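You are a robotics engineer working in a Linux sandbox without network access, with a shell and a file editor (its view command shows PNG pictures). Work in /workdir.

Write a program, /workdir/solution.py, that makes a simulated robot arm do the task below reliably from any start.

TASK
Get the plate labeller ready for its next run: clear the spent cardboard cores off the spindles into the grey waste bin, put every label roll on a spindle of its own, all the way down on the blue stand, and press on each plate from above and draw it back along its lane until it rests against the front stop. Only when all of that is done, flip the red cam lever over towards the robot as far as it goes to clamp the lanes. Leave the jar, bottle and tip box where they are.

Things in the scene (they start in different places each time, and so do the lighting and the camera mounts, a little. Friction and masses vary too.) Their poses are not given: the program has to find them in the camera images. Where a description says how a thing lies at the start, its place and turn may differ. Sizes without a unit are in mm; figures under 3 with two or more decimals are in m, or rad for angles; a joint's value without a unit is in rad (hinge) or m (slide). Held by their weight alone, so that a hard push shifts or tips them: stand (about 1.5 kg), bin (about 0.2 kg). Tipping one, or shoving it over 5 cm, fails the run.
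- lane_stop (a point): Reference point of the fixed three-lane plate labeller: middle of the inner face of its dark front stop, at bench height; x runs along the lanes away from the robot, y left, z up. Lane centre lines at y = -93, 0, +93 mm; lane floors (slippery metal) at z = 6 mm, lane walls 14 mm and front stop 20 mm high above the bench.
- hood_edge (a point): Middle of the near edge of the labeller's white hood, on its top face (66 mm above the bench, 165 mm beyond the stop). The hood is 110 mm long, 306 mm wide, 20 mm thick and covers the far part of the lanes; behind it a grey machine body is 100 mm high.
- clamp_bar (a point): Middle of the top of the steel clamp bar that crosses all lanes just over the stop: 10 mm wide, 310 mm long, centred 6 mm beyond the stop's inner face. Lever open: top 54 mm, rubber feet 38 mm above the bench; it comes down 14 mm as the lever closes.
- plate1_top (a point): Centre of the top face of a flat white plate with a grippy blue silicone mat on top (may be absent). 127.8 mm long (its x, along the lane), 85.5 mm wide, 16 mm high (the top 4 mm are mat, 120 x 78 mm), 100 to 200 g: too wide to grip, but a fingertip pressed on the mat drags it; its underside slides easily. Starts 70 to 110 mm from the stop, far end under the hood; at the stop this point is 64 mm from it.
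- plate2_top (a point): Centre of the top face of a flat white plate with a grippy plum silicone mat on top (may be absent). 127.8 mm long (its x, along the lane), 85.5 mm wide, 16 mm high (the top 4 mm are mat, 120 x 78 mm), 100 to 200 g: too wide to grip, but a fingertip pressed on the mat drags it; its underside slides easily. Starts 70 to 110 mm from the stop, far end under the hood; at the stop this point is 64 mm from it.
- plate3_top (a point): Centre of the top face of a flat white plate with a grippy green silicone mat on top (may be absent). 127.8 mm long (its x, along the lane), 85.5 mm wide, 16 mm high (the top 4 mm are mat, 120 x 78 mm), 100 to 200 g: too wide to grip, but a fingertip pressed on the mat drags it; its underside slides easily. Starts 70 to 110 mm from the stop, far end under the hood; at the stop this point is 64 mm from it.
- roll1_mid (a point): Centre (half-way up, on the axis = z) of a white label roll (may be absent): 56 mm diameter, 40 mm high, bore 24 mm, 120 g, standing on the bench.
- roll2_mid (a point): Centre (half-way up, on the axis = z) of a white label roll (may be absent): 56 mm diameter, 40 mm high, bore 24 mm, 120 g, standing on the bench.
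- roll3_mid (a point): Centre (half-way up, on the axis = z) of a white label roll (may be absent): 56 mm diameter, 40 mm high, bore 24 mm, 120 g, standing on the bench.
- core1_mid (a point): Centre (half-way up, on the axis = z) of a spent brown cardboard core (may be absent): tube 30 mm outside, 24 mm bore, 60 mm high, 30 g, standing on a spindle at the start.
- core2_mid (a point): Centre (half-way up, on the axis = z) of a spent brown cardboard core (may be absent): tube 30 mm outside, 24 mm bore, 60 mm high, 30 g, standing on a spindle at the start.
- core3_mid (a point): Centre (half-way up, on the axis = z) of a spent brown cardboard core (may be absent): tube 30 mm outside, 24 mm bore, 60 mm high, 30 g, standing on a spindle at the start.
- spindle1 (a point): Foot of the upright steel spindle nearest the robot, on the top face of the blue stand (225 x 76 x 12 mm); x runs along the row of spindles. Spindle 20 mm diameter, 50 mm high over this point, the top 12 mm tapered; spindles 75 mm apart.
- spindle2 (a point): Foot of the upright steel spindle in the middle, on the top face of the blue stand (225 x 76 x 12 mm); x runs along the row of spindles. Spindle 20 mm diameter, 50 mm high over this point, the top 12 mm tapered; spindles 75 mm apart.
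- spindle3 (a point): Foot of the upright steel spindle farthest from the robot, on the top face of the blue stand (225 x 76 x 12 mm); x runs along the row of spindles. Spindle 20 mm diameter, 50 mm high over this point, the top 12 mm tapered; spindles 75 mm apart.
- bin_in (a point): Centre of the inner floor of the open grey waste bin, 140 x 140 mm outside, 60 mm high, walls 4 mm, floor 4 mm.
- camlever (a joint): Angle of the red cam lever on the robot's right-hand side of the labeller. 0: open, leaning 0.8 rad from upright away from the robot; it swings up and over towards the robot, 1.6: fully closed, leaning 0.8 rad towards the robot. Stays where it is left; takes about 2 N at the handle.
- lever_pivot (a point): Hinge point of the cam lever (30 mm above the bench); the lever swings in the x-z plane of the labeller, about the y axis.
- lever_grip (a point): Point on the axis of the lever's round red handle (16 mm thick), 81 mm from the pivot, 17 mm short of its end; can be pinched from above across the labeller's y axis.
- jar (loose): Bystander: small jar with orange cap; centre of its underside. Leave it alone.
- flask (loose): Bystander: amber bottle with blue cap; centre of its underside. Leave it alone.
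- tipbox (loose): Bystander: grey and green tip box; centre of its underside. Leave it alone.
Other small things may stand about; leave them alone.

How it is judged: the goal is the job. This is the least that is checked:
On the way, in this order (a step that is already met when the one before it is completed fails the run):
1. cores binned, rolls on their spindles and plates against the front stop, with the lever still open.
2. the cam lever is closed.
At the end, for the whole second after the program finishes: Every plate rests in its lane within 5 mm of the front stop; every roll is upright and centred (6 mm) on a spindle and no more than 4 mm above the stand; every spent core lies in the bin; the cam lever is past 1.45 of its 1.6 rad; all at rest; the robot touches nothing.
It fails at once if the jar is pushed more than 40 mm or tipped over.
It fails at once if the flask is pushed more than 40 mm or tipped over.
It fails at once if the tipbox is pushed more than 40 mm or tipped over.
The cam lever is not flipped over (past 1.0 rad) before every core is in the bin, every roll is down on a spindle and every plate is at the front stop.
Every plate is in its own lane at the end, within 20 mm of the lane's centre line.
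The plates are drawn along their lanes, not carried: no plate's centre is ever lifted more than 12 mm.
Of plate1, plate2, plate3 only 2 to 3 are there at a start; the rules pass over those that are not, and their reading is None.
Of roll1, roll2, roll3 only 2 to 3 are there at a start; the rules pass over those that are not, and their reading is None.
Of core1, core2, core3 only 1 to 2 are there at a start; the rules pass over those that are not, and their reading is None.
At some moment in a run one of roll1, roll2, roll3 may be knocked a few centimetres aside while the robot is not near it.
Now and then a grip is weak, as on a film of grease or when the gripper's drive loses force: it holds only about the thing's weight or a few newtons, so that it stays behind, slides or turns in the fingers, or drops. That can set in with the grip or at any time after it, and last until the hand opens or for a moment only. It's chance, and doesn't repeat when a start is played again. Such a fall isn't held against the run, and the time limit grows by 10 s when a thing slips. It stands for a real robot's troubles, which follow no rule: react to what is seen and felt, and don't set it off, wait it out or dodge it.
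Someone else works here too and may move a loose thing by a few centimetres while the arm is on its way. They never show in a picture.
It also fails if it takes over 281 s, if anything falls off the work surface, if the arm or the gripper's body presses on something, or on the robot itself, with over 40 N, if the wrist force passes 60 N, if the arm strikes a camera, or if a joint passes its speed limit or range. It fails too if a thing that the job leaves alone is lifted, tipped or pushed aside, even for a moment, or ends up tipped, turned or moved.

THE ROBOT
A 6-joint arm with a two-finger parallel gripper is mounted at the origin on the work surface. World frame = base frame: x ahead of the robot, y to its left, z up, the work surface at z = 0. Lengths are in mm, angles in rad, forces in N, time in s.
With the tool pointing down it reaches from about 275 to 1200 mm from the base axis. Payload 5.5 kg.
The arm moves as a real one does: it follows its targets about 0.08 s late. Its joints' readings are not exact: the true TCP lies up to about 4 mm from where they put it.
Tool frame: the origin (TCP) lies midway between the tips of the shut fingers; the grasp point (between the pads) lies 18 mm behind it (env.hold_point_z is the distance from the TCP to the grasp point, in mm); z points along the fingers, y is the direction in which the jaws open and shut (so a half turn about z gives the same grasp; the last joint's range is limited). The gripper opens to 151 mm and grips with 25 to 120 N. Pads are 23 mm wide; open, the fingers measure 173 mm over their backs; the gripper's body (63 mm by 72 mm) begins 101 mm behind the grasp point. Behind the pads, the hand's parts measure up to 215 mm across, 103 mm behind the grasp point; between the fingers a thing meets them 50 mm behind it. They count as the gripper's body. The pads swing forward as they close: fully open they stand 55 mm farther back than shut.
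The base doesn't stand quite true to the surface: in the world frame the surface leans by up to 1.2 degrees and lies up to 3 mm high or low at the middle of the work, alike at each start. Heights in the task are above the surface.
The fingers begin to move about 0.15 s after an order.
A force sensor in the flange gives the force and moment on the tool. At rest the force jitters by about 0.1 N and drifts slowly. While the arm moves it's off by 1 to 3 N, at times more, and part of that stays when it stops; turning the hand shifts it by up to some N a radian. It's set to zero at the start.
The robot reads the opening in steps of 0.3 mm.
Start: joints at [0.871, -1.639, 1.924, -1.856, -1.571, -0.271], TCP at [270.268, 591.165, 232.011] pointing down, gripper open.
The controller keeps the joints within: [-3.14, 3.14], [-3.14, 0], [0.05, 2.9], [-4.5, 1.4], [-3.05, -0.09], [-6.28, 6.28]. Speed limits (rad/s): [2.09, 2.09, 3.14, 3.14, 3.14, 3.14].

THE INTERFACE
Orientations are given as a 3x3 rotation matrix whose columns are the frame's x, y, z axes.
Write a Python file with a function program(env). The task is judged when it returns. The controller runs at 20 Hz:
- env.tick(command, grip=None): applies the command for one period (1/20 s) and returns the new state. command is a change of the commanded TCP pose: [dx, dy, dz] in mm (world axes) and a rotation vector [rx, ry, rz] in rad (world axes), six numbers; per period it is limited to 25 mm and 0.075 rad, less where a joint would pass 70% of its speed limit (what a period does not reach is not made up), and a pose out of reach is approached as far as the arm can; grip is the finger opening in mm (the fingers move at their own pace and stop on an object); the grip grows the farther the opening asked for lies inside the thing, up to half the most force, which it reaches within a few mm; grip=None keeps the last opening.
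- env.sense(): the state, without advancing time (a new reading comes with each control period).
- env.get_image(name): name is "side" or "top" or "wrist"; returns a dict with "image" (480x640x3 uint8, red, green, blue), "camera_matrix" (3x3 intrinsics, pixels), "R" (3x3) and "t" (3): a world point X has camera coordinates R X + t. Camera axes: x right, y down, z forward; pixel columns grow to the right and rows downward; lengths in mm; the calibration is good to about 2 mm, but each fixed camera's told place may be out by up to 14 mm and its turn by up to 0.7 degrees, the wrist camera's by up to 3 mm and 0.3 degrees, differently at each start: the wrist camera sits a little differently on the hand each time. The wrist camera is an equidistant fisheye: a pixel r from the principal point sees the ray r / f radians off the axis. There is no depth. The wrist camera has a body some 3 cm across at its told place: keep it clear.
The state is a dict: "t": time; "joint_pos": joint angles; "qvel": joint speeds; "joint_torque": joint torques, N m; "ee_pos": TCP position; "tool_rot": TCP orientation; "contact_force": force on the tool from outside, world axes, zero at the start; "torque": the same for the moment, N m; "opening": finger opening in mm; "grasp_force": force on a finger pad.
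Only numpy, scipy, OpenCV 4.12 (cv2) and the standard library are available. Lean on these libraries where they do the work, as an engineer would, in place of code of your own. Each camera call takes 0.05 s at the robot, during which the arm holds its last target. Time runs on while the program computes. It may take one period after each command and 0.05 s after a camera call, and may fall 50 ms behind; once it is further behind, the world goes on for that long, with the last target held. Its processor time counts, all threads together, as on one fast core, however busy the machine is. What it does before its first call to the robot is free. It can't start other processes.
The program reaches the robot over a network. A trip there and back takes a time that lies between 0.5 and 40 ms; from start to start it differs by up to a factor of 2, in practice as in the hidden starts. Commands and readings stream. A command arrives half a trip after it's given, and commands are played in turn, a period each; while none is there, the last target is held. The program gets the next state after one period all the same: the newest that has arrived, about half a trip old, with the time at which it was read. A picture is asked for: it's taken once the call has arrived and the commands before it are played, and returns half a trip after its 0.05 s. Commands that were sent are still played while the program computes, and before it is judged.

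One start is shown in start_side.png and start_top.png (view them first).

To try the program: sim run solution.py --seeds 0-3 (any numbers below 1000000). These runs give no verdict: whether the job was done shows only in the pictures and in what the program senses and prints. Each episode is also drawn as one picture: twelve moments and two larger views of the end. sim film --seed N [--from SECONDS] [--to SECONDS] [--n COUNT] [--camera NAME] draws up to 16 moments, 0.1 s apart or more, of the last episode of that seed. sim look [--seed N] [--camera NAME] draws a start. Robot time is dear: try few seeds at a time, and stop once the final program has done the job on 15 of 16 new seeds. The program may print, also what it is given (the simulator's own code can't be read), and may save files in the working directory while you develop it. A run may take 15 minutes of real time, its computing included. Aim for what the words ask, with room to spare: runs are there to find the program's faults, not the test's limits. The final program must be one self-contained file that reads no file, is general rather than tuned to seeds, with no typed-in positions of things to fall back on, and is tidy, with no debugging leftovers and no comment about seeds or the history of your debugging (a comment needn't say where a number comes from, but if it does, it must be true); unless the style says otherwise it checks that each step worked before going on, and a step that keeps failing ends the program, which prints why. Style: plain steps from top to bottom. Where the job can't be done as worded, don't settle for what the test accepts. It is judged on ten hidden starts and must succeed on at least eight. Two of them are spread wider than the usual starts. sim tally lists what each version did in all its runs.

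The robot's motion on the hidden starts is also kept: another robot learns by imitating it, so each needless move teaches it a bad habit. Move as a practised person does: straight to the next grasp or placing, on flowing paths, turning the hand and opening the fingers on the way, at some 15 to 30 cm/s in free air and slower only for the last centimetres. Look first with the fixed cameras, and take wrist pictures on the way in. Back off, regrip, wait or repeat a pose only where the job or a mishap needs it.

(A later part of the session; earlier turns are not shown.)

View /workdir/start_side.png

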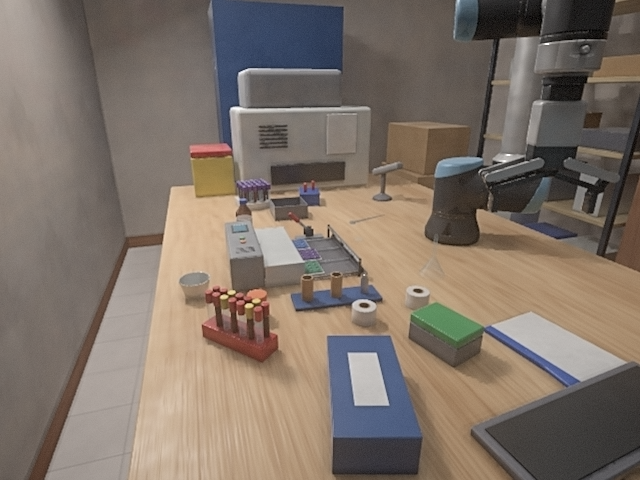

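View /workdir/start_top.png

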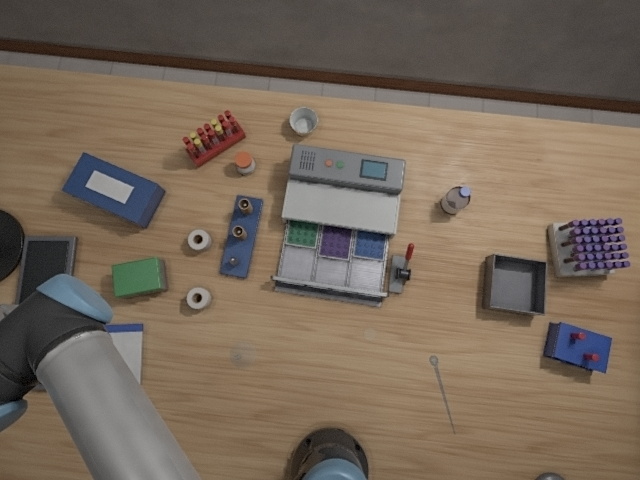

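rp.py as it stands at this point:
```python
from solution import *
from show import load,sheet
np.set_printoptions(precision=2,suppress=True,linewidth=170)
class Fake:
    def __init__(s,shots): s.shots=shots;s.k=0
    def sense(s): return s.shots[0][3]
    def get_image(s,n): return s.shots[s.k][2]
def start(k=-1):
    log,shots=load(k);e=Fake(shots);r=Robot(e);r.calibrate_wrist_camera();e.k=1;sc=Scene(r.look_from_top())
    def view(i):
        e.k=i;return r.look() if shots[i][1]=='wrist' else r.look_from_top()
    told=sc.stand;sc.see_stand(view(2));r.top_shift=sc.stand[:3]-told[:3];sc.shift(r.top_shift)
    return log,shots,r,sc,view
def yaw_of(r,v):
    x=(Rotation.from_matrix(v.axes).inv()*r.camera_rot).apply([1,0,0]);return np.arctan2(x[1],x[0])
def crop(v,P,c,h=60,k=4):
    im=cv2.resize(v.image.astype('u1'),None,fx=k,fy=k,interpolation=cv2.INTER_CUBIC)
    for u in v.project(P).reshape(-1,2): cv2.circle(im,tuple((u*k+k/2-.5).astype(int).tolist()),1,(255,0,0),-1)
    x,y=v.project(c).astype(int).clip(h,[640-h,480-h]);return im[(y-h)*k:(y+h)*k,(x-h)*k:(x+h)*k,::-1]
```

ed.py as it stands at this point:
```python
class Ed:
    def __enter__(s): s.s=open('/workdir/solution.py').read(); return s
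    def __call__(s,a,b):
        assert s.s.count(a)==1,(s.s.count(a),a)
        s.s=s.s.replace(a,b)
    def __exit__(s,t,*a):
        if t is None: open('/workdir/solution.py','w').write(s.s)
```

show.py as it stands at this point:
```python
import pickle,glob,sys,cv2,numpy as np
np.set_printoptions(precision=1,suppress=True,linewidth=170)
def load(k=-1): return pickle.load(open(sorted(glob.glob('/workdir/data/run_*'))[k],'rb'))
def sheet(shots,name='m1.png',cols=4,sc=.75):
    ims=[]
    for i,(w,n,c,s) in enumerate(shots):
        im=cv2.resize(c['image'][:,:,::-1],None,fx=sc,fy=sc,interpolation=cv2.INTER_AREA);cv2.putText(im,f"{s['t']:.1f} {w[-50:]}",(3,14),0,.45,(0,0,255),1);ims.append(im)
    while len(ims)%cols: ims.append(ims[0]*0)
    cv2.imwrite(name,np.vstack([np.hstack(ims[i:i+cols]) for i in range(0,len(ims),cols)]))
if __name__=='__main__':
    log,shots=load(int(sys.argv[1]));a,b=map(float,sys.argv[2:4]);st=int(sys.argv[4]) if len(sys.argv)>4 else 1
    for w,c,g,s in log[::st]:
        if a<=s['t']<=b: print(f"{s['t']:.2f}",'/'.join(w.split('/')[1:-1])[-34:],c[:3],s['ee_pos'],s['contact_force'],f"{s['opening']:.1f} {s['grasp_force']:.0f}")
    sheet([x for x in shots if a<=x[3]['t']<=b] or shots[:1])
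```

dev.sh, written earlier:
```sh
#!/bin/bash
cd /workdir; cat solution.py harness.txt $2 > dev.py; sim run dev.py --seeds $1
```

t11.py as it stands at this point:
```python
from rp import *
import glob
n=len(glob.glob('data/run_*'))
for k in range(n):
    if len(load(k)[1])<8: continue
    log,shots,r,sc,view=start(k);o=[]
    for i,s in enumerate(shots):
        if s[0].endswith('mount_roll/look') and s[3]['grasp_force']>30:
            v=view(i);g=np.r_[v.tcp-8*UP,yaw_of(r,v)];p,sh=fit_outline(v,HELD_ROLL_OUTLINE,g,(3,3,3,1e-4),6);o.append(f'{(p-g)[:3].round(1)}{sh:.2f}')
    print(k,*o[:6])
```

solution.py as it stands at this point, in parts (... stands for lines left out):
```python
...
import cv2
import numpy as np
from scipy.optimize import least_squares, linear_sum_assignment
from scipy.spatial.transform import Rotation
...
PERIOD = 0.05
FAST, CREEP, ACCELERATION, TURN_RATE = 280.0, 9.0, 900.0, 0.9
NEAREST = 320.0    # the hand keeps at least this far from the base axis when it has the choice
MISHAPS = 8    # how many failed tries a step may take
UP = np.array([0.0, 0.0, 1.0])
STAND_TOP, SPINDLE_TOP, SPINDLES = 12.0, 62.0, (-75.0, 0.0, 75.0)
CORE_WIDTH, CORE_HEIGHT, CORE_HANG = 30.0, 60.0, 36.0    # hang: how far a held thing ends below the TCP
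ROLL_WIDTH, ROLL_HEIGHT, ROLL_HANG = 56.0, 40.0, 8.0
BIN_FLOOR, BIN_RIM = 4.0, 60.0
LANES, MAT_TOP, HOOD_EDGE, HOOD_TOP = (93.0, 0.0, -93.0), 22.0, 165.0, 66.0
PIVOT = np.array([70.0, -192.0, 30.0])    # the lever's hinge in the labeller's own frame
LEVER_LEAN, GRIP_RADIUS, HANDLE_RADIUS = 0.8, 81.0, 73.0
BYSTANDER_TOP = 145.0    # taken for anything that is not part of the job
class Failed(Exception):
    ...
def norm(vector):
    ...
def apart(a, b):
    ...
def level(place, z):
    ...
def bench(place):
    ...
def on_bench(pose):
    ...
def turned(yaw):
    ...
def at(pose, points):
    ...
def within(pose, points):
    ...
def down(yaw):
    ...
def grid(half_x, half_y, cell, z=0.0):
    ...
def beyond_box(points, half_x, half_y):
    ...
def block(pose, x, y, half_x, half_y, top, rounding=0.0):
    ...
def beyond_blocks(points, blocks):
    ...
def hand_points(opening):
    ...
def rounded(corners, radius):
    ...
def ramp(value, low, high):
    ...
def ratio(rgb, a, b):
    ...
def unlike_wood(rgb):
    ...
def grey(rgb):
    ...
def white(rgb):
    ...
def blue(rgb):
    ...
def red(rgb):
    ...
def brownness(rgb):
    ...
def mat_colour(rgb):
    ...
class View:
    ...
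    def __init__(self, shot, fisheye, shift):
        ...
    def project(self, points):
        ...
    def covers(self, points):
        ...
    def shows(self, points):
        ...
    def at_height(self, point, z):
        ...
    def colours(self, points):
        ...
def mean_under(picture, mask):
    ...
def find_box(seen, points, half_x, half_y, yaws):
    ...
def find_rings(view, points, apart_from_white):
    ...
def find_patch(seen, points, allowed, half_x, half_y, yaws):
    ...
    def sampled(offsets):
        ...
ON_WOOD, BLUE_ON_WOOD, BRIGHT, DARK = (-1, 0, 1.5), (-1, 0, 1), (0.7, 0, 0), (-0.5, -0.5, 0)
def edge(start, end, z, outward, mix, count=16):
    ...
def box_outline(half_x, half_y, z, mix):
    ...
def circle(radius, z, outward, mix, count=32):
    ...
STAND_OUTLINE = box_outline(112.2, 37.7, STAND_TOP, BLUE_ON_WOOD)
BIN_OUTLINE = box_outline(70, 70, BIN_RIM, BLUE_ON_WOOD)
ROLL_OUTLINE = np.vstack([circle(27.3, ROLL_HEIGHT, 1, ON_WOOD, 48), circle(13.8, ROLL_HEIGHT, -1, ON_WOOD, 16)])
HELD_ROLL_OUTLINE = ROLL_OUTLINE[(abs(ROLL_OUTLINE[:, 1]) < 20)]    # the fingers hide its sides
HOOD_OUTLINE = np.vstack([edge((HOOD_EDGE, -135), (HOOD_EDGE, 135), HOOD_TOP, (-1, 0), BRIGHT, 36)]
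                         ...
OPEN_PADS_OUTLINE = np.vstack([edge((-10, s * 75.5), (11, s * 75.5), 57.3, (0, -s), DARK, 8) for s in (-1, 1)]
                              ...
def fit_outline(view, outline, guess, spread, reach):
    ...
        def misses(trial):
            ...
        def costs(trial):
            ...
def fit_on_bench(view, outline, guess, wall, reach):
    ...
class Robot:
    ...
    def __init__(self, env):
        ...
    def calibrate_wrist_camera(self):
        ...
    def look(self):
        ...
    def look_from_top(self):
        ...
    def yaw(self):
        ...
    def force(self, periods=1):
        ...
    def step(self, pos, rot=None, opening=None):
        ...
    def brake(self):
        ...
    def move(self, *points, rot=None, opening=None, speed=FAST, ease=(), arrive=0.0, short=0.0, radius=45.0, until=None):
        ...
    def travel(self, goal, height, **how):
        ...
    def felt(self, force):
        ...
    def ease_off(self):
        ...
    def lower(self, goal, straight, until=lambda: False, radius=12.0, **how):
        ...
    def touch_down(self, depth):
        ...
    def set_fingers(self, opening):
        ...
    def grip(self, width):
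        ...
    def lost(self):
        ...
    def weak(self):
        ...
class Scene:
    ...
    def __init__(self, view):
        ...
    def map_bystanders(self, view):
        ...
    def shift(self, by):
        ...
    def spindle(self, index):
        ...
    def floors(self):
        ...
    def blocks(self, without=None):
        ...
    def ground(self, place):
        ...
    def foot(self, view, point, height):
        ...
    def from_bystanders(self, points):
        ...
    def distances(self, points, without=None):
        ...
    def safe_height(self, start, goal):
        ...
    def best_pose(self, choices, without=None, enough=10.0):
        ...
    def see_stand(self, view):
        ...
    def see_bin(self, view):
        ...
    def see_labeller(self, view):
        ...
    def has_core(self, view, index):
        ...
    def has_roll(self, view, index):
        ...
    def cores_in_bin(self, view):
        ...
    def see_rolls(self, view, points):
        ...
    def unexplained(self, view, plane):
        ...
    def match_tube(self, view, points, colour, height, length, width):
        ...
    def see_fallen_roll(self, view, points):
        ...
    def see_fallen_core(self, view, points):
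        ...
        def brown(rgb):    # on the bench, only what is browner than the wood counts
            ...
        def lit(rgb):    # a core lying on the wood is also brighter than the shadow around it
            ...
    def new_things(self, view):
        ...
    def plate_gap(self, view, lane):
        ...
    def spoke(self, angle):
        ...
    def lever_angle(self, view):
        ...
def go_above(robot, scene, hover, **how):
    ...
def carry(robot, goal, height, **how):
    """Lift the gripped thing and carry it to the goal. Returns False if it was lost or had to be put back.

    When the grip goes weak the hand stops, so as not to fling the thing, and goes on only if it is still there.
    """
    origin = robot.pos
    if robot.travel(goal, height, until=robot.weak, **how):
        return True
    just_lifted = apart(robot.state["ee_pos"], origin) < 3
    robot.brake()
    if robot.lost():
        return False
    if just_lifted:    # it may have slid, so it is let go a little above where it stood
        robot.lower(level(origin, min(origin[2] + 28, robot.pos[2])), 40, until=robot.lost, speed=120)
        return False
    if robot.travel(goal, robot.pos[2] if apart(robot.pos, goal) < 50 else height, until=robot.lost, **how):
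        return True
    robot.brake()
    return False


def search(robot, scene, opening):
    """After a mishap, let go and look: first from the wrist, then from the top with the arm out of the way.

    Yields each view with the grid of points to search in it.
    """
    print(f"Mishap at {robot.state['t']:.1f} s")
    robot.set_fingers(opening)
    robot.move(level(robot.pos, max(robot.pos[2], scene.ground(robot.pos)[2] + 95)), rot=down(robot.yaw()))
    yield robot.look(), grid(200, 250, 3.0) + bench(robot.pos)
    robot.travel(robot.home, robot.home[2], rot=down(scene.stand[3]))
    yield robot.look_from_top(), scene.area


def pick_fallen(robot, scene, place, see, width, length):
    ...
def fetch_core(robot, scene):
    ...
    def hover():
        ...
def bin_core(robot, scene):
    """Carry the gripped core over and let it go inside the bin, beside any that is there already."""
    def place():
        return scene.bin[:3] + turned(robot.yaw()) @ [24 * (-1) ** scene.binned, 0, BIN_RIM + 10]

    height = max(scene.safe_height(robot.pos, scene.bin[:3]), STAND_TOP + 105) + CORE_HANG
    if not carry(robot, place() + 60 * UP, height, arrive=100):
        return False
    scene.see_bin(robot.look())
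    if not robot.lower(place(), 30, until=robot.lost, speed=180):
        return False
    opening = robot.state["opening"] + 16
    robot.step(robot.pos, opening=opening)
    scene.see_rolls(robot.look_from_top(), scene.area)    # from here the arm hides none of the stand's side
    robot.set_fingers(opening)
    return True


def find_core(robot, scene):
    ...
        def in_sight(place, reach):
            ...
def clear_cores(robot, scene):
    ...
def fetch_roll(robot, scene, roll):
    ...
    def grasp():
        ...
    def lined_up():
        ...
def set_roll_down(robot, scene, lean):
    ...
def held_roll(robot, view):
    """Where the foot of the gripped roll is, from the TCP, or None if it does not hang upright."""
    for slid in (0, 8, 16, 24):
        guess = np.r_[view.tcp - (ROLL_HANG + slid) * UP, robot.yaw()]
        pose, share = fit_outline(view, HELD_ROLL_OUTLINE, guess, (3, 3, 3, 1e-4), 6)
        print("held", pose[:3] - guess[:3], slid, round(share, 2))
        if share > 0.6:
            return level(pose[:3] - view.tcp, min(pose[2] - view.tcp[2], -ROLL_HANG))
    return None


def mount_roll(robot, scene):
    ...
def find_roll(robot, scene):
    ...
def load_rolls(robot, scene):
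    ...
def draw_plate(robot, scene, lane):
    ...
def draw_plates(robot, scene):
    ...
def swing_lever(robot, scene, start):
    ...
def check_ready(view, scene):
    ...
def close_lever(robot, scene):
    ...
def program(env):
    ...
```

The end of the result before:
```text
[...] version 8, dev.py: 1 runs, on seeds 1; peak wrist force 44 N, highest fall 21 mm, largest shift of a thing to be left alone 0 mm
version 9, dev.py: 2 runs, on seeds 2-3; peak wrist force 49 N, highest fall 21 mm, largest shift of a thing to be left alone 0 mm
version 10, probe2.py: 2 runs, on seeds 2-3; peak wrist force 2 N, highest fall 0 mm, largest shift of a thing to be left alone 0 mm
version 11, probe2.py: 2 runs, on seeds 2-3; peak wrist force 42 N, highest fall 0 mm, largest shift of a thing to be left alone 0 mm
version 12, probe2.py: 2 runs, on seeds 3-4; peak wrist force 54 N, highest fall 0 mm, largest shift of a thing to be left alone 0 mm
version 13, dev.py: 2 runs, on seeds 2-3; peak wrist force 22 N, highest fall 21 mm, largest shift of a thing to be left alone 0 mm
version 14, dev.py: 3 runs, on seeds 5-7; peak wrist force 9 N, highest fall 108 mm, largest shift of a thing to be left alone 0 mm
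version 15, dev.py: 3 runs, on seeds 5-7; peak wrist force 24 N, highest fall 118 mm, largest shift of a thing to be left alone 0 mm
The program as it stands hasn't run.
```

```bash
cd /workdir && python3 t11.py; ls data | wc -l; python3 -m pyflakes solution.py 2>&1 | head
```

```text
1
3 [0.3 0.3 0.7]0.81 [0.6 0.1 1.7]0.86 [0.7 0.2 1.8]0.86 [1.1 0.4 2.6]0.81 [0.8 0.4 2.2]0.88 [1.4 0.1 3.6]0.83
4 [0.6 0.3 0.9]0.83 [0.6 0.1 1.9]0.93 [0.4 0.2 1.5]0.98
5 [ 1.6 -0.5  3.3]0.60 [ 1.3 -0.1  1.5]0.86 [ 1.8 -0.3  3.3]0.88
6 [0.7 0.  0. ]0.76 [1.4 0.1 2.4]0.71 [ 0.8 -0.1  2.8]0.86
9 [ 1.3 -0.5  2.2]0.60 [ 1.  -0.4  1.3]0.60 [ 0.7 -0.2  0. ]0.86 [ 1.4 -0.5  2.6]0.71 [ 0.1 -0.2 -1.1]0.81 [ 1.1 -0.5  2.4]0.64
10 [ 0.7 -0.1  0.5]0.88 [ 0.2  0.1 -1.8]0.76 [ 0.   0.  -1.3]0.79 [ 1.  -0.3  2.1]0.76 [-0.  -0.2  0.3]0.83 [ 0.2 -0.1  0.8]0.79
15 [ 0.2 -0.1  0.1]0.98 [ 0.1 -0.1 -0.1]1.00
16 [0.3 0.2 0.2]0.88 [ 0.7 -0.   1.1]0.88 [ 1.  -0.2  1.6]0.83 [0.2 0.  0.6]0.98 [ 0.6 -0.1  1.6]0.76 [ 0.8 -0.2  1.7]0.98
20
```

```bash
cd /workdir && cat > t12.py <<'E'
from rp import *
ims=[]
for k in (5,9,10):
    log,shots,r,sc,view=start(k)
    for i,s in enumerate(shots):
        if s[0].endswith('mount_roll/look') and s[3]['grasp_force']>30:
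            v=view(i);g=np.r_[v.tcp-8*UP,yaw_of(r,v)];p,sh=fit_outline(v,HELD_ROLL_OUTLINE,g,(3,3,3,1e-4),6)
            im=crop(v,at(p,HELD_ROLL_OUTLINE[:,:3]),p[:3]+40*UP,55,3).copy();cv2.putText(im,f'{k} {sh:.2f}',(3,14),0,.5,(0,0,255),1);ims.append(im)
ims=ims[:12]
cv2.imwrite('m1.png',np.vstack([np.hstack(ims[i:i+4]) for i in range(0,12,4)]))
E
python3 t12.py
```

View /workdir/m1.png

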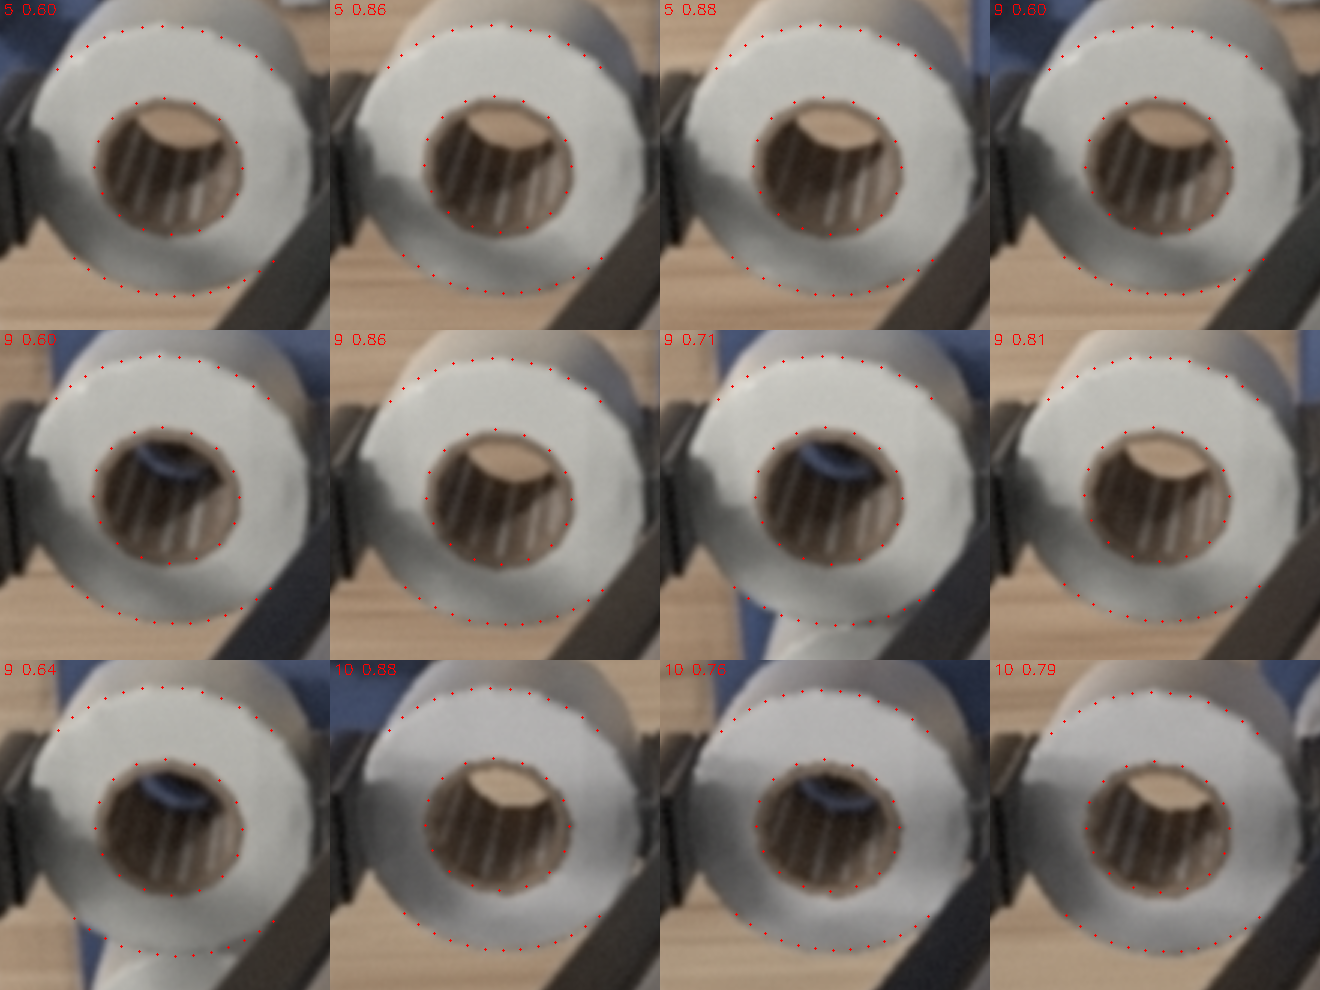

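```bash
cd /workdir && cat > e.py <<'E'
from ed import Ed
with Ed() as rep:
    rep('''        if share > 0.6:
            return level(pose[:3] - view.tcp, min(pose[2] - view.tcp[2], -ROLL_HANG))
''','''        if share > 0.45:    # a roll can slide down in the fingers, but not up
            face = pose[:3] + ROLL_HEIGHT * UP
            face = view.at_height(face, min(face[2], view.tcp[2] - ROLL_HANG + ROLL_HEIGHT))
            return face - ROLL_HEIGHT * UP - view.tcp
''')
E
python3 e.py; ./dev.sh 6-7 fx.txt
```

```text
seed 6: ran (58.56 s, 1.39 s of it while the program computed)
  peaks (forces smoothed over 0.04 s; joint_speed as a share of its limit): {'wrist_N': 21.61, 'joint_speed': 0.51}; upsets: ['roll2 knocked at 21.6 s']
  printed:
    INJECT mount_roll/carry 19.9 [458.7 -94.8 118.3]
    Mishap at 20.4 s
    roll 0.26023751 [ 596.1 -135.    -2.8]
    roll 0.55784726 [433.2  95.4   0.7]
    fallen [433.2  95.4   0.7] 0.77163017 [430.2  92.4   0.7] 2.748893571891069
    grasp [430.2  92.4  19.7] 74.0
    Mishap at 31.7 s
    held [-0.4  0.2 -1.5] 0 1.0
    held [-0.4  0.2 -1.4] 0 1.0
    held [ 0.3 -0.1  0.3] 0 1.0
    held [ 0.2 -0.   0.3] 0 0.93
    {93.0: np.float64(71.4), 0.0: np.float64(98.4)}
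    touch [ 0.   0.  -0.5]
    end -3.8264205932617186 [1.9 2.9 3.  3.2 3.1 3.1 3.1 6.5]
    {93.0: np.float64(-0.7000000000000028), 0.0: np.float64(98.4)}
    touch [ 0.   0.  -0.5]
    end -2.9599044799804686 [2.4 2.  3.  2.4 3.  2.6 3.3 8.6]
    {93.0: np.float64(-0.7000000000000028), 0.0: np.float64(-0.7000000000000028)}
    lever 0.02 1.6731389334159987 82.6133000809375 [ 6.   5.8  5.4  5.4  5.5  5.6  6.1 13.2]
    angle 1.62
    Done: cores binned, rolls loaded, plates at the stop, lever closed
seed 7: ran (16.72 s, 1.03 s of it while the program computed)
  peaks (forces smoothed over 0.04 s; joint_speed as a share of its limit): {'wrist_N': 13.67, 'joint_speed': 0.28}
  printed:
    INJECT bin_core/carry 5.4 [565.5 -34.9 186. ]
    Mishap at 5.8 s
    core 0.07411927189331391 [571.  -83.4   3.9]
    fallen [571.  -83.4   3.9] 0.08901188182169112 [574.  -83.4   3.9] 1.5707963267948966
    grasp [574.  -83.4   9.9] 78.0
    Mishap at 10.8 s
    core 0.018352772039633924 [ 573.8 -161.5   -2.8]
    Stopped: a core was dropped and is nowhere to be seen
seed 6 drawn, picture: /workdir/pics/film_27_6.png
seed 7 drawn, picture: /workdir/pics/film_27_7.png
2 run
```

```bash
cd /workdir && for k in -1 -2; do python3 -c "
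from show import *
l,s=load($k);print($k,l[-1][3]['t'])"; done; python3 show.py -2 7.5 17 2
```

View /workdir/pics/film_27_7.png

```text
-1 57.1667
-2 15.1167
7.55 pick_fallen/move [ 3.  -0.6  0. ] [484.6 -66.6 133.9] [-1.1 -3.   0.3] 53.9 0
7.65 pick_fallen/move [ 7.9 -1.5  0. ] [489.8 -67.5 133.9] [-1.3 -1.8 -0.6] 56.7 0
7.75 pick_fallen/move [12.4 -2.3  0. ] [503.3 -70.1 134. ] [-1.8 -2.2 -0.9] 72.3 0
7.85 pick_fallen/move [11.8 -2.2 -2.7] [525.6 -74.3 134. ] [ 0.  -2.   0.1] 78.0 0
7.95 pick_fallen/move [ 6.8 -1.3 -6.9] [549.7 -79.  130.3] [ 1.2 -2.9  1.9] 78.0 0
8.05 pick_fallen/move [  2.5  -0.5 -10.6] [565.9 -82.1 118.3] [ 0.7 -2.6  2.1] 78.0 0
8.15 pick_fallen/move [ 0.  -0.  -6.5] [572.8 -83.3  99.5] [-0.1 -2.8 -0.6] 78.0 0
8.25 pick_fallen/lower/move [ 0.  0. -4.] [573.7 -83.3  84.6] [-0.5 -3.6 -1.2] 78.0 0
8.35 pick_fallen/lower/move [ 0.  0. -4.] [573.8 -83.3  75.7] [ 1.1 -3.2 -0.8] 78.0 0
8.45 pick_fallen/lower/move [ 0.  0. -4.] [574.  -83.4  67.8] [-0.1 -2.6 -0.1] 78.0 0
8.55 pick_fallen/lower/move [ 0.  0. -4.] [574.  -83.4  59.9] [-0.3 -2.8  0.7] 78.0 0
8.65 pick_fallen/lower/move [ 0.   0.  -3.5] [574.  -83.4  52. ] [ 0.1 -2.6  0.2] 78.0 0
8.75 pick_fallen/lower/move [ 0.   0.  -1.2] [573.9 -83.3  45. ] [-0.3 -3.2 -0.6] 78.0 0
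8.85 pick_fallen/lower/move [ 0.   0.  -1.2] [573.8 -83.3  41.3] [ 0.1 -2.5 -0.4] 78.0 0
8.95 pick_fallen/lower/move [ 0.   0.  -1.2] [573.9 -83.4  38.8] [-0.2 -2.9  0.5] 78.0 0
9.05 pick_fallen/lower/move [ 0.   0.  -1.2] [574.  -83.4  36.3] [-0.  -2.4 -0.1] 78.0 0
9.15 pick_fallen/lower/move [ 0.   0.  -1.2] [574.  -83.4  33.9] [ 0.  -2.8  0. ] 78.0 0
9.25 pick_fallen/lower/move [ 0.   0.  -1.2] [574.  -83.4  31.4] [-0.5 -2.9 -0.3] 78.0 0
9.35 pick_fallen/lower/move [ 0.   0.  -1.2] [574.  -83.4  28.9] [-0.4 -3.1 -0.1] 78.0 0
9.45 pick_fallen/lower/move [ 0.   0.  -1.2] [574.  -83.4  26.4] [-1.1 -2.9  0.5] 78.0 0
9.55 pick_fallen/lower/move [ 0.   0.  -1.2] [574.  -83.4  23.9] [-0.2 -2.1  0.4] 78.0 0
9.65 pick_fallen/lower/move [ 0.   0.  -1.2] [574.  -83.4  21.5] [-0.6 -2.9  0.8] 78.0 0
9.75 pick_fallen/lower/move [ 0.   0.  -1.2] [574.  -83.4  19. ] [-0.5 -3.   0.3] 78.0 0
9.85 pick_fallen/lower/move [ 0.   0.  -1.2] [574.  -83.4  16.5] [ 0.2 -3.1  0.4] 78.0 0
9.95 pick_fallen/lower/move [ 0.  0. -1.] [574.  -83.4  14. ] [ 0.1 -3.1  0.8] 78.0 0
10.05 pick_fallen/lower/move [ 0.   0.  -0.6] [573.9 -83.4  11.9] [ 0.1 -2.6  0.1] 78.0 0
10.15 pick_fallen/grip/set_fingers [0. 0. 0.] [574.  -83.4  10.5] [-0.5 -2.9 -0.4] 78.0 0
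10.25 pick_fallen/grip/set_fingers [0. 0. 0.] [573.9 -83.4   9.9] [-0.5 -2.6 -0.5] 78.0 0
10.35 pick_fallen/grip/set_fingers [0. 0. 0.] [574.  -83.4   9.9] [-0.4 -2.7 -0.5] 67.7 0
10.45 pick_fallen/grip/set_fingers [0. 0. 0.] [574.7 -83.7  10.6] [-2.7 -1.4 12.9] 57.0 61
10.55 bin_core/carry/travel/move [0.  0.  1.5] [574.7 -83.7  10.6] [-2.3 -1.5 12.1] 57.0 61
10.65 bin_core/carry/travel/move [0.  0.  5.7] [573.9 -83.3  12.2] [-0.7 -2.4 -1. ] 57.0 51
10.75 bin_core/carry/brake [0.  0.  3.5] [573.5 -83.2  21. ] [-1.6 -3.  -1. ] 59.9 2
10.85 bin_core/carry/lower/move [0. 0. 0.] [574.4 -83.5  30.5] [-0.3 -2.7  1.9] 56.4 63
10.95 find_core/search/move [0.  0.  1.5] [574.2 -83.5  31.9] [ 0.3 -2.7 -0.7] 56.4 63
11.05 find_core/search/move [0.  0.  5.6] [573.8 -83.3  33.8] [-0.1 -2.3 -1.8] 56.4 63
11.15 find_core/search/move [ 0.  0. 10.] [573.5 -83.2  42.6] [-0.8 -2.9 -2.7] 56.4 63
11.25 find_core/search/move [ 0.  0. 10.] [573.6 -83.2  60.1] [-1.9 -3.4 -0.3] 56.4 63
11.35 find_core/search/move [0.  0.  5.6] [574.2 -83.5  80.6] [-0.2 -2.9  1.3] 56.4 63
11.45 find_core/search/move [0.  0.  1.5] [574.5 -83.6  93.8] [-0.1 -2.9  1.3] 56.4 63
11.82 find_core/search/travel/move [0.  0.  3.1] [573.9 -83.3  99.4] [-0.2 -3.4 -1.5] 56.4 63
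11.92 find_core/search/travel/move [0. 0. 8.] [573.6 -83.2 104.4] [ 0.3 -3.  -1.6] 56.4 63
12.02 find_core/search/travel/move [ 0.   0.  12.5] [573.5 -83.2 118. ] [-0.6 -2.5 -2.5] 56.4 63
12.12 find_core/search/travel/move [ 0.   0.  14.1] [573.7 -83.2 140.6] [ 0.  -2.  -0.9] 56.4 63
12.22 find_core/search/travel/move [-0.2  0.5 13.9] [574.  -83.4 168.4] [ 1.8 -2.5  0.4] 56.4 63
12.32 find_core/search/travel/move [-2.   4.5  9.2] [573.7 -82.3 195.9] [ 0.6 -4.3  0.6] 56.4 63
12.42 find_core/search/travel/move [-3.8  8.5  4.8] [570.7 -75.2 216.8] [ 1.  -4.9  1.1] 56.4 63
12.52 find_core/search/travel/move [-5.7 12.7  0.5] [563.9 -60.  228.5] [ 0.1 -5.4  1. ] 56.4 63
12.62 find_core/search/travel/move [-5.8 12.9  0. ] [553.4 -36.9 231.9] [ 0.9 -3.3 -0.7] 56.4 63
12.72 find_core/search/travel/move [-5.8 12.9  0. ] [541.7 -11.3 232.1] [-0.9 -2.2 -0.1] 56.4 63
12.82 find_core/search/travel/move [-5.8 12.9  0. ] [530.1  14.5 232. ] [ 0.4 -2.6  0.2] 56.4 63
12.92 find_core/search/travel/move [-5.8 12.9  0. ] [518.5  40.2 232.1] [-1.5 -2.1  0.4] 56.4 63
13.02 find_core/search/travel/move [-5.8 12.9  0. ] [506.9  65.9 232. ] [ 1.1 -2.6 -0. ] 56.4 63
13.12 find_core/search/travel/move [-5.8 12.9  0. ] [495.4  91.6 232. ] [-0.7 -3.3  0.8] 56.4 63
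13.22 find_core/search/travel/move [-5.8 12.9  0. ] [483.8 117.4 232. ] [-0.4 -3.5 -1.4] 56.4 63
13.32 find_core/search/travel/move [-5.8 12.9  0. ] [472.2 143.  232. ] [ 1.  -4.7 -2. ] 56.4 63
13.42 find_core/search/travel/move [-5.8 12.9  0. ] [460.7 168.7 232. ] [-0.2 -3.6 -0.7] 56.4 63
13.52 find_core/search/travel/move [-5.8 12.9  0. ] [449.1 194.4 232. ] [-0.9 -3.6 -1. ] 56.4 63
13.62 find_core/search/travel/move [-5.8 12.9  0. ] [437.5 220.1 232. ] [-0.  -2.7 -1.6] 56.4 63
13.72 find_core/search/travel/move [-5.8 12.9  0. ] [425.9 245.8 232. ] [-1.  -3.6 -2. ] 56.4 63
13.82 find_core/search/travel/move [-5.8 12.9  0. ] [414.4 271.5 232. ] [ 0.2 -3.5  0.4] 56.4 63
13.92 find_core/search/travel/move [-5.8 12.9  0. ] [402.8 297.2 232. ] [ 0.6 -3.7 -1.4] 56.4 63
14.02 find_core/search/travel/move [-5.8 12.9  0. ] [391.2 322.9 232. ] [ 0.  -3.4 -1.1] 56.4 63
14.12 find_core/search/travel/move [-5.8 12.9  0. ] [379.7 348.6 232. ] [-1.  -2.5 -0.4] 56.4 63
14.22 find_core/search/travel/move [-5.8 12.9  0. ] [368.1 374.3 232. ] [-1.9 -2.7  0.7] 56.4 63
14.32 find_core/search/travel/move [-5.8 12.9  0. ] [356.5 400.  232. ] [-0.4 -3.3 -0.9] 56.4 63
14.42 find_core/search/travel/move [-5.8 12.9  0. ] [344.9 425.7 232.1] [ 0.2 -2.4 -0.9] 56.4 63
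14.52 find_core/search/travel/move [-5.8 12.9  0. ] [333.4 451.4 232. ] [-0.4 -2.5 -1.3] 56.4 63
14.62 find_core/search/travel/move [-5.8 12.9  0. ] [321.8 477.1 232.1] [-0.5 -2.5 -1.7] 56.4 63
14.72 find_core/search/travel/move [-5.8 12.9  0. ] [310.2 502.8 232. ] [-0.1 -2.9  0.3] 56.4 63
14.82 find_core/search/travel/move [-5.8 12.8  0. ] [298.6 528.5 232.1] [ 0.5 -2.1  0.2] 56.4 63
14.92 find_core/search/travel/move [-4.2  9.4 -0. ] [287.3 553.6 232.1] [-0.3 -1.   2.6] 56.4 63
15.02 find_core/search/travel/move [-2.3  5.2  0. ] [278.1 573.9 232. ] [-0.3 -2.1 -0.4] 56.4 63
15.12 find_core/search/travel/move [-0.6  1.4  0. ] [272.5 586.1 232. ] [-0.4 -1.6  0. ] 56.4 63
```

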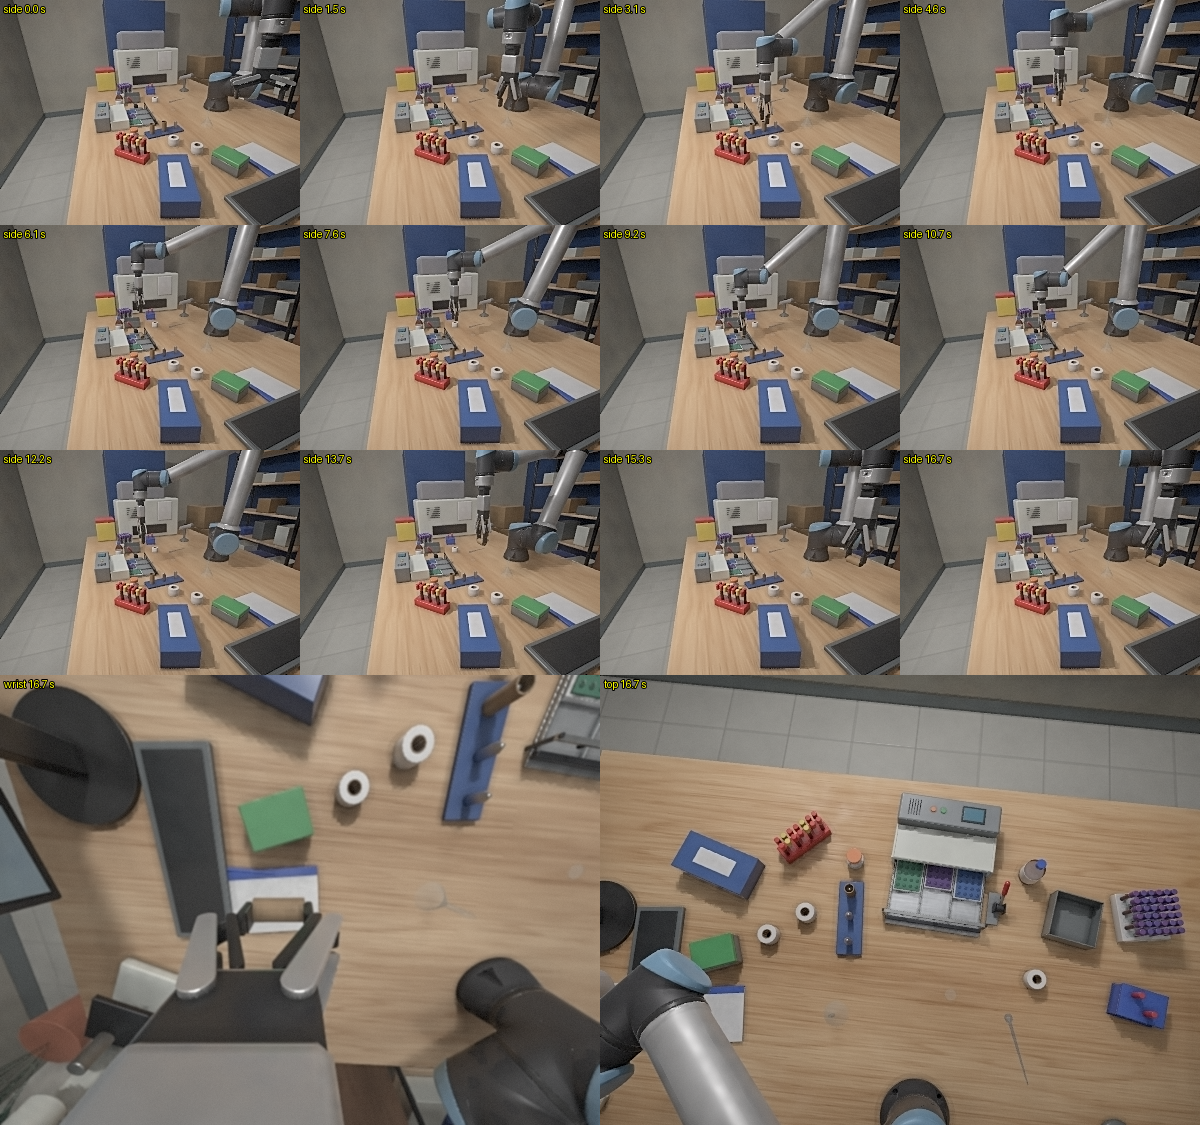

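```bash
cd /workdir && cat > e.py <<'E'
from ed import Ed
with Ed() as rep:
    rep('''    if just_lifted:    # it may''','''    if just_lifted and robot.weak():    # it may''')
    rep('''    robot.set_fingers(opening)
    robot.move(level(robot.pos, max(''','''    robot.set_fingers(max(opening, robot.state["opening"] + 16))
    robot.move(level(robot.pos, max(''')
E
python3 e.py; ./dev.sh 7 fx.txt
```

```text
seed 7: ran (59.01 s, 0.68 s of it while the program computed)
  peaks (forces smoothed over 0.04 s; joint_speed as a share of its limit): {'wrist_N': 22.41, 'joint_speed': 0.34}; upsets: ['roll2 knocked at 37.2 s']
  printed:
    INJECT bin_core/carry 5.2 [565.5 -34.9 186. ]
    Mishap at 5.7 s
    core 0.07728638366715385 [603.4 -83.4   3.7]
    fallen [603.4 -83.4   3.7] 0.08531223081333131 [598.9 -84.9   3.7] 1.5707963267948966
    grasp [598.9 -84.9   9.7] 78.0
    INJECT mount_roll/carry 25.1 [422.4 -99.7 117.9]
    Mishap at 25.6 s
    held [ 0.3  0.  -0.9] 0 0.69
    held [ 0.5 -0.  -0.4] 0 0.69
    held [ 0.8 -0.1  0.8] 0 0.76
    held [ 0.7 -0.1  0.5] 0 0.71
    held [ 1.2 -0.1  1.6] 0 0.79
    held [ 1.3 -0.1  1.7] 0 0.79
    {93.0: np.float64(80.9), 0.0: np.float64(101.9), -93.0: np.float64(82.4)}
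    touch [ 0.   0.  -0.4]
    end -3.4927108764648436 [2.3 2.1 2.3 2.2 2.2 2.4 2.6 5.2]
    {93.0: np.float64(-1.2000000000000028), 0.0: np.float64(101.9), -93.0: np.float64(82.4)}
    touch [ 0.   0.  -0.5]
    end -4.492710876464844 [1.6 3.  2.1 2.7 2.7 2.8 2.8 6.5]
    {93.0: np.float64(-1.2000000000000028), 0.0: np.float64(-1.2000000000000028), -93.0: np.float64(82.4)}
    touch [ 0.   0.  -0.5]
    end -4.292485046386719 [1.2 1.8 2.1 2.5 2.3 2.6 2.6 6.7]
    {93.0: np.float64(-1.2000000000000028), 0.0: np.float64(-1.2000000000000028), -93.0: np.float64(-1.2000000000000028)}
    lever 0.07 1.6707859534159986 82.70511138794228 [ 6.   6.2  6.8  6.9  6.   5.7 10.  14.7]
    angle 1.6300000000000001
    Done: cores binned, rolls loaded, plates at the stop, lever closed
seed 7 drawn, picture: /workdir/pics/film_28_7.png
1 run
```

```bash
cd /workdir && cat > f2.txt <<'E'
TRIGGERS = [('bin_core/carry', lambda p, t: p[2] > 125), ('mount_roll/lower', lambda p, t: p[2] < 100), ('swing_lever', lambda p, t: p[2] > 97)]
E
cat faults.txt f2.txt > fx.txt; ./dev.sh 8-9 fx.txt
```

```text
seed 8: ran (79.14 s, 4.13 s of it while the program computed)
  peaks (forces smoothed over 0.04 s; joint_speed as a share of its limit): {'wrist_N': 11.32, 'joint_speed': 0.32}; upsets: ['roll2 knocked at 16.1 s']
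  printed:
    INJECT bin_core/carry 4.5 [349.3 313.9 127.4]
    Mishap at 4.9 s
    core 0.036667347 [398.8 294.5  14.9]
    new [array([388.6, 294.3,  15. ])]
    fallen [388.6 294.3  15. ] 0.033544928 [387.1 301.8  15.1] None
    grasp [387.1 301.8  51.1] 48.0
    Mishap at 12.2 s
    core 0.037174314 [399.5 300.7  15. ]
    new [array([388. , 294.3,  15. ])]
    fallen [388.  294.3  15. ] 0.034032285 [386.5 301.8  15.1] None
    grasp [386.5 301.8  51.1] 48.0
    Mishap at 19.9 s
    core 0.03739047 [401.7 300.8  14.9]
    new [array([388. , 295.4,  15. ]), array([663.2, 451.9,   2.3])]
    fallen [388.  295.4  15. ] 0.03405702 [386.5 301.4  15.1] None
    grasp [386.5 301.4  51.1] 48.0
    Mishap at 27.6 s
    core 0.036853373 [401.7 300.3  14.9]
    new [array([388.1, 294.5,  15. ]), array([663.2, 451.9,   2.3])]
    fallen [388.1 294.5  15. ] 0.03444016 [386.6 302.   15.1] None
    grasp [386.6 302.   51.1] 48.0
    Mishap at 35.3 s
    core 0.037616402 [401.8 300.9  14.9]
    new [array([388.1, 295.3,  15. ]), array([663.2, 451.9,   2.3])]
    fallen [388.1 295.3  15. ] 0.034967005 [386.6 301.3  15.1] None
    grasp [386.6 301.3  51.1] 48.0
    Mishap at 43.0 s
    core 0.036981583 [399.  300.2  15. ]
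    new [array([388.1, 294.2,  15. ]), array([663.2, 451.9,   2.3])]
    fallen [388.1 294.2  15. ] 0.034317583 [386.6 301.7  15.1] None
    grasp [386.6 301.7  51.1] 48.0
    Mishap at 50.9 s
    core 0.037220567 [401.8 300.6  14.9]
    new [array([388.6, 294.4,  15. ]), array([663.2, 451.9,   2.3])]
    fallen [388.6 294.4  15. ] 0.034926265 [387.1 301.9  15.1] None
    grasp [387.1 301.9  51.1] 48.0
    Mishap at 58.9 s
    core 0.036854148 [399.5 300.8  15. ]
    new [array([388.2, 295.8,  15. ]), array([663.2, 451.9,   2.3])]
    fallen [388.2 295.8  15. ] 0.034374148 [386.7 301.8  15.1] None
    grasp [386.7 301.8  51.1] 48.0
    Mishap at 66.4 s
    core 0.038495332 [399.1 300.7  15. ]
    new [array([388. , 294.3,  15. ]), array([663.2, 451.9,   2.3])]
    fallen [388.  294.3  15. ] 0.034428656 [386.5 301.8  15.1] None
    grasp [386.5 301.8  51.1] 48.0
    Mishap at 74.1 s
    core 0.03625831 [398.8 300.8  15. ]
    new [array([388.6, 294.4,  15. ]), array([663.2, 451.9,   2.3])]
    Stopped: the cores keep slipping away
seed 9: ran (81.82 s, 3.2 s of it while the program computed)
  peaks (forces smoothed over 0.04 s; joint_speed as a share of its limit): {'wrist_N': 19.31, 'joint_speed': 0.42}; upsets: ['roll3 knocked at 40.5 s', 'roll1 was moved 22 mm at 68.9 s']
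  printed:
    INJECT bin_core/carry 4.5 [510.9 243.1 132. ]
    Mishap at 5.0 s
    core 0.02179672408038097 [468.1 303.3   2.4]
    new [array([512. , 156.7,   0.7]), array([577.1, -42.8,  20.3])]
    fallen [512.  156.7   0.7] 0.01367172111927134 [552.5 158.2   0.4] 1.1780972450961724
    grasp [552.5 158.2   6.4] 48.0
    Mishap at 12.6 s
    core 0.01747843881938327 [513.6 158.3   0.7]
    new [array([510.8, 156.8,   0.7])]
    fallen [510.8 156.8   0.7] 0.013264261110793485 [551.4 158.3   0.4] 1.1780972450961724
    grasp [551.4 158.3   6.4] 48.0
    Mishap at 21.0 s
    core 0.017390651971366966 [512.5 158.4   0.7]
    new [array([508.8, 157.8,   0.7])]
    fallen [508.8 157.8   0.7] 0.011271704553152628 [549.4 166.8   0.5] 2.1598449493429825
    grasp [549.4 166.8   6.5] 48.0
    Mishap at 29.6 s
    core 0.017532766592354698 [663.6 170.1  -0.4]
    new [array([509.4, 158.5,   0.7])]
    fallen [509.4 158.5   0.7] 0.012538618966799031 [549.9 158.5   0.4] 1.1780972450961724
    grasp [549.9 158.5   6.4] 48.0
    Mishap at 38.3 s
    core 0.016295952846018535 [508.  161.6   0.8]
    new [array([509.4, 159. ,   0.7])]
    fallen [509.4 159.    0.7] 0.011159257130175682 [549.9 162.    0.4] 0.9817477042468103
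    grasp [549.9 162.    6.4] 48.0
    Mishap at 46.9 s
    core 0.0157828042807166 [552.9 171.    0.5]
    new [array([503.4, 158.7,   0.8])]
    fallen [503.4 158.7   0.8] 0.0067798889944625795 [504.9 164.7   0.8] 1.5707963267948966
    grasp [504.9 164.7   6.8] 48.0
    held [0.9 0.2 1.8] 0 0.88
    INJECT mount_roll/lower 74.8 [511.6 241.5  95.1]
    held [ 7.3 -1.7 -2.2] 0 0.26
    held [ 5.1 -1.3 -3.1] 8 0.24
    held [ 2.5 -0.5 -9.9] 16 0.69
    Mishap at 75.4 s
    Mishap at 77.4 s
    roll 0.410465 [506.3 273.5  13.8]
    roll 0.34295997 [ 491.  -183.7   -2.4]
    Stopped: a roll is nowhere to be seen
seed 8 drawn, picture: /workdir/pics/film_30_8.png
seed 9 drawn, picture: /workdir/pics/film_30_9.png
2 run
```

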